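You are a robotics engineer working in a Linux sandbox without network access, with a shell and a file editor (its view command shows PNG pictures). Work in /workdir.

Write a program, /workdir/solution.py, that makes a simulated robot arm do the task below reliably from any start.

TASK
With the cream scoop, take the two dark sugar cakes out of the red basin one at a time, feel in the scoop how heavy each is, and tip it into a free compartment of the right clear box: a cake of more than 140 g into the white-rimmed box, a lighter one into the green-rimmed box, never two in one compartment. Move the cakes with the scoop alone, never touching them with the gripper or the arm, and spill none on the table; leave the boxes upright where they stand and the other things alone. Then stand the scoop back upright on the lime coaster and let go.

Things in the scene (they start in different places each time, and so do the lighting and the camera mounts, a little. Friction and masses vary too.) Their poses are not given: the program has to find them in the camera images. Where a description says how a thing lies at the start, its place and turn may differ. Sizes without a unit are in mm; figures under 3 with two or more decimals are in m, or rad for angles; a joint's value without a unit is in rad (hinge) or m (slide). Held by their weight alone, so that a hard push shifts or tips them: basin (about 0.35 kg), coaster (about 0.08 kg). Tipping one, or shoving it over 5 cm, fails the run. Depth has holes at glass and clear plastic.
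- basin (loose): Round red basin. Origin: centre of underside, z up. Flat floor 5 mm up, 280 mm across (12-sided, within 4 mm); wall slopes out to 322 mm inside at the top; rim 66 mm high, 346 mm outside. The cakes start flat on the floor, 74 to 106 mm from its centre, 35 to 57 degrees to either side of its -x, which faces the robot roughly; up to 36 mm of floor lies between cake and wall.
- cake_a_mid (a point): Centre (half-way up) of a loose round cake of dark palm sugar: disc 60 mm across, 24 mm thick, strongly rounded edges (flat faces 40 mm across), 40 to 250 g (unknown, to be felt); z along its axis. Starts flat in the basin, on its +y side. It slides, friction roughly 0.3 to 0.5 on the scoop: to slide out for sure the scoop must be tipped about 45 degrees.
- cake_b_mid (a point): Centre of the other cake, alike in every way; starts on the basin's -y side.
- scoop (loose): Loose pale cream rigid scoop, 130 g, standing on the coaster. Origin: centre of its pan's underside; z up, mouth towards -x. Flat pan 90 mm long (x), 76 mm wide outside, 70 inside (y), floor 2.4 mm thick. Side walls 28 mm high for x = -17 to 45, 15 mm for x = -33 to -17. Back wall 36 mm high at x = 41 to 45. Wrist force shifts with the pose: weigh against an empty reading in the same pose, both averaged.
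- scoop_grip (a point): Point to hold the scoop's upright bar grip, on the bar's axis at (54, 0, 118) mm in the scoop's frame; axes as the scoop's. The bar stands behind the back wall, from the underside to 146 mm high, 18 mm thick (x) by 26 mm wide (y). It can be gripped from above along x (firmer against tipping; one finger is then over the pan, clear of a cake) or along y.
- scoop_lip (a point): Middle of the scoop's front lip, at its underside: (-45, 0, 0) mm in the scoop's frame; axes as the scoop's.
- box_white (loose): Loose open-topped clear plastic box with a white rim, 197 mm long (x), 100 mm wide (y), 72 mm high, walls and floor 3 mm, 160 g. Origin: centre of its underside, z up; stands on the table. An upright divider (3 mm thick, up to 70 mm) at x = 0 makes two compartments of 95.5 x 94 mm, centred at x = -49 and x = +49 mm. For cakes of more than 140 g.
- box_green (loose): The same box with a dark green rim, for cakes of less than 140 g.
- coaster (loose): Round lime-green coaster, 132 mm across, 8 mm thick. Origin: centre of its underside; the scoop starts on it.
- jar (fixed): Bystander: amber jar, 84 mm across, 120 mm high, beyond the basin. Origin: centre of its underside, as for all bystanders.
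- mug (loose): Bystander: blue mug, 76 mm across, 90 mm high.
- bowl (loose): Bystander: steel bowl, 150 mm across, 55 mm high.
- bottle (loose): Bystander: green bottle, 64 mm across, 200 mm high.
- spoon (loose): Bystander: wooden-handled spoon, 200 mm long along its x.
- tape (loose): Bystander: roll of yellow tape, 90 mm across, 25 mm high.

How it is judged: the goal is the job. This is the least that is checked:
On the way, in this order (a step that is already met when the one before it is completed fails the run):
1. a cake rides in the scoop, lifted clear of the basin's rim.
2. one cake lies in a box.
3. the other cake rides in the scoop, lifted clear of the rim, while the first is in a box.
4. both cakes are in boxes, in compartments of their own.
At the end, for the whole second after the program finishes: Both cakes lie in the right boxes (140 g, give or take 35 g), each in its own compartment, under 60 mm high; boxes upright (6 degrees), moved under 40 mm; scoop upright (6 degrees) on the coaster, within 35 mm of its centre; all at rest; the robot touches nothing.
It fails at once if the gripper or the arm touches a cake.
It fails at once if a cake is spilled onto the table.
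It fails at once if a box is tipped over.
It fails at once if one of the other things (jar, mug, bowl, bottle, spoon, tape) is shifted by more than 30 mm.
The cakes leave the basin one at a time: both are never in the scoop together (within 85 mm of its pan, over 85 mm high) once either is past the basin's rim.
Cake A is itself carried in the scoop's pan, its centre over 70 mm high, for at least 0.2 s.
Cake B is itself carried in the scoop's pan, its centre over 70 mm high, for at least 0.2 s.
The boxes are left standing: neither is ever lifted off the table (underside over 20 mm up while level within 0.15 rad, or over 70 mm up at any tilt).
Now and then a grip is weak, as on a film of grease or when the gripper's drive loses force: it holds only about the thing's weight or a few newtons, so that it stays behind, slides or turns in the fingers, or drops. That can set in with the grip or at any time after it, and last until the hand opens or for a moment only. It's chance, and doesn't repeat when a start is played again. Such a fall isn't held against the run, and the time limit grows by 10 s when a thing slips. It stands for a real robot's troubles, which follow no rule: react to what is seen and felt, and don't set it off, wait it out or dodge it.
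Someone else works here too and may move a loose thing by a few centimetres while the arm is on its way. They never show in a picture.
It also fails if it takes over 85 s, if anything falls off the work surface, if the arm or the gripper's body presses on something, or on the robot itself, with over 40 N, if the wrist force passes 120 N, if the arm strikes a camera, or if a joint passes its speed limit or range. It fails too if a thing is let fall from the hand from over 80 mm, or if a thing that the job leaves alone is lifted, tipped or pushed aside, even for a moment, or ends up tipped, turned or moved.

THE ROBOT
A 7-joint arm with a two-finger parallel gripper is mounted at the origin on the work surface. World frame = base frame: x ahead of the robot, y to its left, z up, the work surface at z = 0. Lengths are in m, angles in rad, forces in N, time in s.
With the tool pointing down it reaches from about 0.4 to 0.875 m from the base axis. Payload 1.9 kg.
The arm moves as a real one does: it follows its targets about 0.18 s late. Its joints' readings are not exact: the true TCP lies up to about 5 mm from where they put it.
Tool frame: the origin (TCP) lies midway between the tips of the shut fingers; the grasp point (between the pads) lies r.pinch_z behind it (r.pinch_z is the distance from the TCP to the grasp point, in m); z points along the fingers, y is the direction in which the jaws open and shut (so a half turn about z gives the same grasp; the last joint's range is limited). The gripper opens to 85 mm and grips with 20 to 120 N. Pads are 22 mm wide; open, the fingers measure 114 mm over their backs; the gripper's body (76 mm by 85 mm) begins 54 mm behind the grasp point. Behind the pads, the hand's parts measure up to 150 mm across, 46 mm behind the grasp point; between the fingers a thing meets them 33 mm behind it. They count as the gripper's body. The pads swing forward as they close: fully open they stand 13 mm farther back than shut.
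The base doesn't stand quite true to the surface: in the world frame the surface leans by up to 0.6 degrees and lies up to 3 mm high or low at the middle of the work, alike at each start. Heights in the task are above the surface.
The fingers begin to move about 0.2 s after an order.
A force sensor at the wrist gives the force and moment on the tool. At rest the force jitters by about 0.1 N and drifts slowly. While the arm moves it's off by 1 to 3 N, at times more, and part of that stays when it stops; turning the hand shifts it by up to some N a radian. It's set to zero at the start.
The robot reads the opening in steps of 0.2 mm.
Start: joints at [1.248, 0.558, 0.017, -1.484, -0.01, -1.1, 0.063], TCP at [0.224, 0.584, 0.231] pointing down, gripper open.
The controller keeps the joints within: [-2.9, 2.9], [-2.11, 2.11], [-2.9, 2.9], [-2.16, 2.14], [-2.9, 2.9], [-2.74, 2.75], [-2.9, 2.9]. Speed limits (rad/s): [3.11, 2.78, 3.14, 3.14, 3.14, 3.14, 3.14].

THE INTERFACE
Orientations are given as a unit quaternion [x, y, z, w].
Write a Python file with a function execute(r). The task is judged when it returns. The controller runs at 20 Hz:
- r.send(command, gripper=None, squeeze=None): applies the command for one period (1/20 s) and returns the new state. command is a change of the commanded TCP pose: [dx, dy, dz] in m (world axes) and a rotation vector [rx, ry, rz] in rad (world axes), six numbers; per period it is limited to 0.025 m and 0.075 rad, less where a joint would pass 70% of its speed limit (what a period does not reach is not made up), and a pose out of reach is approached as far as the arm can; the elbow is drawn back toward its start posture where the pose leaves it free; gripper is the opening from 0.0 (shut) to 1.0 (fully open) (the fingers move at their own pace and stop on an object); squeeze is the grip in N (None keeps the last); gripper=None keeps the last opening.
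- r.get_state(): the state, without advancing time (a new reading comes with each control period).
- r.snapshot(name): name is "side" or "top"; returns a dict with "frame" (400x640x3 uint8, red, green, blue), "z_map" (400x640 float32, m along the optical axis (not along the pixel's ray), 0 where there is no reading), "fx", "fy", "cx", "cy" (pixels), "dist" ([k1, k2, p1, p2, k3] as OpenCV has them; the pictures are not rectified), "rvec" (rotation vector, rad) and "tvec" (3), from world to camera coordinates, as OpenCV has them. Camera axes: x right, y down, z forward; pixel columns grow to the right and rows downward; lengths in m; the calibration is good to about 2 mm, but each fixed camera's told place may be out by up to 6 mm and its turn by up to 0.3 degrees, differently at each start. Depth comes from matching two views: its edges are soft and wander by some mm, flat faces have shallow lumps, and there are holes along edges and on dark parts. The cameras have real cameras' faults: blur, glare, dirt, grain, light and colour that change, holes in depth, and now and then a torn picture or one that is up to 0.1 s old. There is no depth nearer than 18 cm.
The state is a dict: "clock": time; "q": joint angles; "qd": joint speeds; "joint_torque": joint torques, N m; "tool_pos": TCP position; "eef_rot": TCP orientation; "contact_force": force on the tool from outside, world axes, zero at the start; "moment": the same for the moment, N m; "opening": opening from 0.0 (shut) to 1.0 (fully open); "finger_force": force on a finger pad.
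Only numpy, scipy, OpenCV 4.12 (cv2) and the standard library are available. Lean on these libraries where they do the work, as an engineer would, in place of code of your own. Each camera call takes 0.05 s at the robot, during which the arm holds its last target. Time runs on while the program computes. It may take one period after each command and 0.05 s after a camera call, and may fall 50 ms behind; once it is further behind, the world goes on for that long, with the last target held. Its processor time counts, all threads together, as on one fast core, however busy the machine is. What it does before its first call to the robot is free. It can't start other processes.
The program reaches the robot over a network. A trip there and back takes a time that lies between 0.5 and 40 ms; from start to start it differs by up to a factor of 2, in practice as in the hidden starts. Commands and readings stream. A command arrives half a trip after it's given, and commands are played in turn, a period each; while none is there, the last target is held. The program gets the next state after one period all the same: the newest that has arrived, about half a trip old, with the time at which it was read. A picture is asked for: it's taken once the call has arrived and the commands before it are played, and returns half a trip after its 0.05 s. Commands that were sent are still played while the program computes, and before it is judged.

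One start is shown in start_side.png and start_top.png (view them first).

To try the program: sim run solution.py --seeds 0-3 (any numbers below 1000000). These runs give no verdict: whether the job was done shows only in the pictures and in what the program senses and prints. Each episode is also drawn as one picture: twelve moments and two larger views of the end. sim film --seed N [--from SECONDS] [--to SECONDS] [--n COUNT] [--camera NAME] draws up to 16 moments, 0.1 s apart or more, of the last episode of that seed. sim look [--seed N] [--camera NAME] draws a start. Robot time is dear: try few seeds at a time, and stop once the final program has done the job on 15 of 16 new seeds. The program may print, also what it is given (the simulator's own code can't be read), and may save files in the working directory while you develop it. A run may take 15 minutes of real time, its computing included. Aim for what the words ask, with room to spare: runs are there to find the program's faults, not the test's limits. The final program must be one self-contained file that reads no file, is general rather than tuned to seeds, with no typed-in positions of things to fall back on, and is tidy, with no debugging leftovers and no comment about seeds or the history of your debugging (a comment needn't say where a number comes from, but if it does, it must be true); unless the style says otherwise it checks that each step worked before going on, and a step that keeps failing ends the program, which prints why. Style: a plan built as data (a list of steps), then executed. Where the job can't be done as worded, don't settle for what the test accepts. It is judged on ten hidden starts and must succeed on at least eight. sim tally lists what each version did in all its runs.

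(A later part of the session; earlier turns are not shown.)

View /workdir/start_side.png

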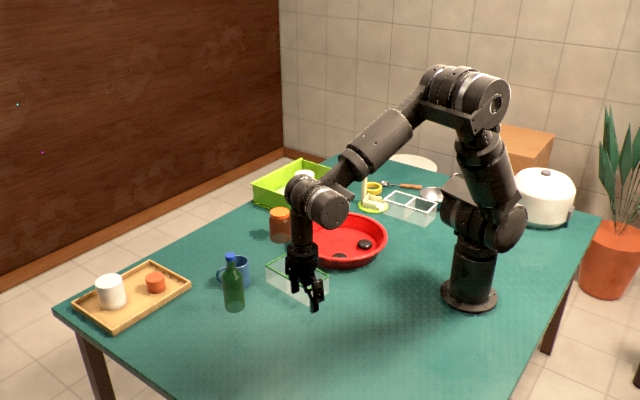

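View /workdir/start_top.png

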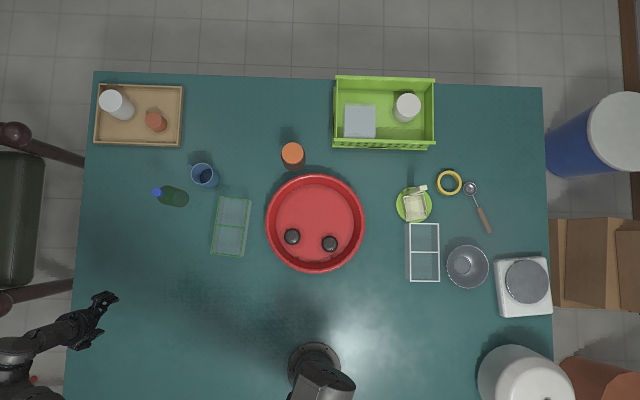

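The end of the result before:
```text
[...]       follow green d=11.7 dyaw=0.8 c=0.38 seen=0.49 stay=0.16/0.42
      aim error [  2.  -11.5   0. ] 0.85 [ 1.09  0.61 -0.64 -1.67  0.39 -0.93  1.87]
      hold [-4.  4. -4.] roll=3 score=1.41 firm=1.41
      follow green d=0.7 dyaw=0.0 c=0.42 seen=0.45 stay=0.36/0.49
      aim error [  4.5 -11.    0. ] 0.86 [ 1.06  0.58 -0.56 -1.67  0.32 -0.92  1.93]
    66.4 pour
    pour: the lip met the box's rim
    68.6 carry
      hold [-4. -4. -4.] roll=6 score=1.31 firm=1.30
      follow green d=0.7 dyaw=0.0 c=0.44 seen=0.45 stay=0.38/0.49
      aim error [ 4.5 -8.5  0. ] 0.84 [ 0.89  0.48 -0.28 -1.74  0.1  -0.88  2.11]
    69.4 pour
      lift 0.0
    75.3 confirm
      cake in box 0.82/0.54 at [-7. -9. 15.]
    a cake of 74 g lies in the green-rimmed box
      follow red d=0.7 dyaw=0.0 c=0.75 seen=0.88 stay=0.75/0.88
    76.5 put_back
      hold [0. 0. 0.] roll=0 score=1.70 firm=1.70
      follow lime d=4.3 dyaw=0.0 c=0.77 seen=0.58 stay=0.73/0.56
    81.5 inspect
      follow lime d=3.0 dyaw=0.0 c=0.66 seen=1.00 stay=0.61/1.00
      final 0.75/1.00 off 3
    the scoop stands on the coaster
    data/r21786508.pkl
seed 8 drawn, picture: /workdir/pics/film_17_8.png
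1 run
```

```bash
cd /workdir; sim tally | tail -4; python3 - <<'E'
import pickle,cv2,numpy as np
from scipy.spatial.transform import Rotation as Rot
def part(f):
    u=pickle._Unpickler(open(f,'rb'))
    try:u.load()
    except Exception as e: pass
    vals=list(u.memo.values())
    return [v for v in vals if isinstance(v,tuple) and len(v)==3 and isinstance(v[0],str) and v[0] in('top','side')],[v for v in vals if isinstance(v,dict) and 'clock' in v]
ims=[]
for f,rng in (('21786508',((41,42),(63,69.5))),('21774888',((3,4.5),))):
    S,L=part(f'data/r{f}.pkl'); print(len(S),S[-1][1]['clock'])
    if f[-1]=='8' and f[3]=='8':
        for l in L:
            if 29.3<l['clock']<31.5 and int(l['clock']*20)%3==0 or 43<l['clock']<46.5 and int(l['clock']*20)%3==0 or 67.5<l['clock']<68.3: print(round(l['clock'],2),np.round(l['tool_pos'],4),np.round(l['contact_force'],1),np.round(l['moment'],2),round(l['finger_force']),round(l['opening'],3))
    for n,st,p in S:
        if any(a<st['clock']<b for a,b in rng):
            P=st['tool_pos']+Rot.from_quat(st['eef_rot']).apply([0,-.06,.14])
            u,v=cv2.projectPoints(P[None],p['rvec'],p['tvec'],np.array([[p['fx'],0,p['cx']],[0,p['fy'],p['cy']],[0,0,1]]),None)[0].ravel().astype(int)
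            ims.append(cv2.resize(p['frame'][v-55:v+55,u-55:u+55,::-1],None,fx=4,fy=4,interpolation=cv2.INTER_CUBIC))
ims+=[ims[0]*0]*(-len(ims)%4)
cv2.imwrite('a.png',np.vstack([np.hstack(ims[i:i+4]) for i in range(0,len(ims),4)]))
E
sim film --seed 8 --from 60 --to 70 --n 9 --camera top
```

View /workdir/a.png

View /workdir/pics/film_17_8.png

```text
version 6, devA.py: 1 runs, on seeds 6; peak wrist force 32 N, highest fall 3 mm, largest shift of a thing to be left alone 15 mm
version 7, devB.py: 1 runs, on seeds 7; peak wrist force 20 N, highest fall 68 mm, largest shift of a thing to be left alone 17 mm
version 8, devC.py: 1 runs, on seeds 8; peak wrist force 35 N, highest fall 84 mm, largest shift of a thing to be left alone 6 mm
The program as it stands hasn't run.
36 41.4833
29.41 [ 0.5596 -0.0149  0.1174] [-0.4  0.5  0. ] [-0.01 -0.01 -0.01] 0 0.619
29.56 [ 0.5595 -0.0146  0.1171] [-0.4  0.5 -0. ] [ 0.01 -0.01 -0.01] 0 0.345
29.71 [ 0.5595 -0.0144  0.1171] [-1.2  1.1 13.7] [0.03 0.17 0.03] 98 0.198
29.86 [ 0.5596 -0.0145  0.117 ] [-0.6 -0.   2. ] [-0.15 -0.08 -0.04] 98 0.198
30.01 [ 0.5598 -0.0145  0.1169] [-1.1  1.   0.3] [ 0.04  0.03 -0.01] 7 0.209
30.16 [ 0.5594 -0.015   0.1172] [-0.7  1.  -0.3] [-0.02 -0.04 -0.01] 6 0.209
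30.47 [ 0.5599 -0.0154  0.1182] [-0.7  1.1 -0.3] [ 0.05  0.04 -0.03] 5 0.209
30.62 [ 0.56   -0.0155  0.1183] [-0.8  1.  -0.4] [ 0.05  0.07 -0.02] 5 0.209
30.77 [ 0.5602 -0.0155  0.1184] [-0.7  0.9 -0.7] [ 0.05  0.09 -0.01] 6 0.209
30.92 [ 0.5604 -0.0155  0.1185] [-1.1  0.8  0. ] [0.05 0.13 0.  ] 6 0.209
31.07 [ 0.5605 -0.0155  0.1184] [-0.2  1.   0.8] [0.07 0.02 0.  ] 6 0.209
31.22 [ 0.5598 -0.0156  0.1176] [-0.6  0.4  0.6] [-0.03  0.01 -0.02] 6 0.209
31.37 [ 0.5603 -0.0153  0.1171] [-1.   0.9  0.7] [0.13 0.18 0.01] 6 0.209
43.05 [ 0.3709 -0.3136  0.197 ] [ 1.4  2.6 -4. ] [ 0.01 -0.04  0.01] 99 0.198
43.2 [ 0.3734 -0.3141  0.1943] [ 1.1  2.3 -3.3] [-0.01 -0.08 -0.  ] 99 0.198
43.35 [ 0.3763 -0.3145  0.1923] [ 1.4  2.2 -3.8] [ 0.01 -0.13  0.01] 99 0.198
43.5 [ 0.3793 -0.3146  0.1902] [ 1.   1.8 -4. ] [-0.   -0.18  0.01] 99 0.198
43.65 [ 0.3813 -0.3147  0.1885] [ 1.   2.  -3.7] [-0.   -0.2   0.02] 99 0.198
43.8 [ 0.3828 -0.315   0.1894] [ 0.9  2.8 -3.4] [ 0.06 -0.22  0.01] 99 0.198
43.95 [ 0.3872 -0.3167  0.1886] [ 0.4  2.1 -3.7] [-0.   -0.26  0.02] 99 0.198
44.1 [ 0.3915 -0.3182  0.1871] [ 0.9  2.4 -3.1] [-0.02 -0.24  0.01] 99 0.198
44.25 [ 0.3972 -0.3186  0.1862] [ 0.8  2.3 -3.5] [-0.01 -0.23  0.  ] 102 0.198
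44.4 [ 0.4036 -0.3192  0.1855] [3.9 2.6 5.6] [ 0.11 -0.2  -0.02] 108 0.196
44.55 [ 0.4098 -0.3197  0.1844] [ 4.4  2.9 10.2] [ 0.14 -0.   -0.05] 108 0.196
44.7 [ 0.4161 -0.3202  0.1831] [ 4.9  2.7 11.8] [ 0.08  0.01 -0.04] 108 0.196
44.85 [ 0.4223 -0.3203  0.1814] [2.8 2.1 8.3] [-0.12  0.06  0.05] 108 0.196
45.0 [ 0.4281 -0.3202  0.1795] [4.5 1.5 9. ] [-0.21  0.05  0.09] 108 0.196
45.15 [ 0.4322 -0.3195  0.1782] [3.1 1.1 1.3] [-0.28 -0.48  0.14] 107 0.196
45.3 [ 0.4356 -0.3184  0.1768] [2.5 1.4 0.7] [-0.25 -0.54  0.14] 107 0.196
45.45 [ 0.439  -0.3178  0.1751] [3.1 1.4 2.9] [-0.27 -0.35  0.15] 107 0.196
45.6 [ 0.4406 -0.3168  0.1734] [ 2.9  2.1 -1.1] [-0.12 -0.77  0.07] 107 0.196
45.75 [ 0.4376 -0.3158  0.177 ] [ 1.1  2.2 -2.1] [-0.01 -0.62 -0.  ] 107 0.196
45.9 [ 0.4344 -0.3154  0.1822] [ 2.2  2.4 -0.7] [-0.   -0.68 -0.02] 106 0.196
46.05 [ 0.4308 -0.3152  0.1866] [ 1.5  2.3 -1.4] [-0.01 -0.69 -0.01] 107 0.196
46.2 [ 0.4265 -0.3159  0.1915] [ 3.1  2.  -1.1] [-0.03 -0.9  -0.  ] 107 0.196
46.35 [ 0.4227 -0.3162  0.1962] [ 2.5  2.1 -0.4] [-0.03 -0.88  0.  ] 107 0.196
67.53 [0.4461 0.3163 0.1971] [ 1.2  2.  -2. ] [ 0.   -0.   -0.01] 106 0.196
67.58 [0.4465 0.3166 0.1971] [ 1.1  1.9 -2.3] [-0.   -0.02 -0.  ] 106 0.196
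67.62 [0.4472 0.3169 0.1974] [ 0.9  2.2 -2. ] [ 0.01 -0.02  0.01] 106 0.196
67.67 [0.4481 0.3171 0.1979] [ 0.7  2.4 -1.5] [ 0.01 -0.02  0.01] 106 0.196
67.72 [0.4492 0.3173 0.1982] [ 1.4  2.2 -1.8] [-0.   -0.03  0.01] 106 0.196
67.78 [0.4503 0.3173 0.1978] [ 1.3  2.  -1.3] [ 0.01 -0.04  0.  ] 106 0.196
67.83 [0.4514 0.3172 0.197 ] [ 1.2  2.1 -1.4] [-0.   -0.06  0.  ] 106 0.196
67.88 [0.4523 0.3171 0.1958] [ 1.3  1.7 -1.8] [ 0.01 -0.08  0.01] 106 0.196
67.92 [0.4533 0.317  0.1947] [ 1.   2.  -1.8] [ 0.01 -0.08  0.01] 106 0.196
67.97 [0.4543 0.317  0.1939] [-3.   1.2 15.3] [0.37 0.21 0.1 ] 109 0.196
68.03 [0.4555 0.3173 0.1939] [-6.1  1.6 26.5] [0.82 0.66 0.23] 110 0.196
68.08 [0.4569 0.3179 0.1941] [-6.7  2.  31.2] [1.02 0.58 0.25] 110 0.196
68.12 [0.4583 0.3183 0.194 ] [-7.   3.2 34.2] [1.58 0.72 0.34] 111 0.196
68.17 [0.4589 0.3183 0.1936] [ 1.4  3.1 13.2] [ 0.82 -0.75  0.09] 108 0.196
68.22 [0.4605 0.3183 0.1935] [-0.4  2.3 14.6] [ 0.52 -0.39  0.05] 109 0.196
68.28 [0.4619 0.3175 0.1936] [0.5 2.2 6.1] [ 0.18 -0.05  0.05] 108 0.196
36 55.8583
picture: /workdir/pics/part_1_8.png
```

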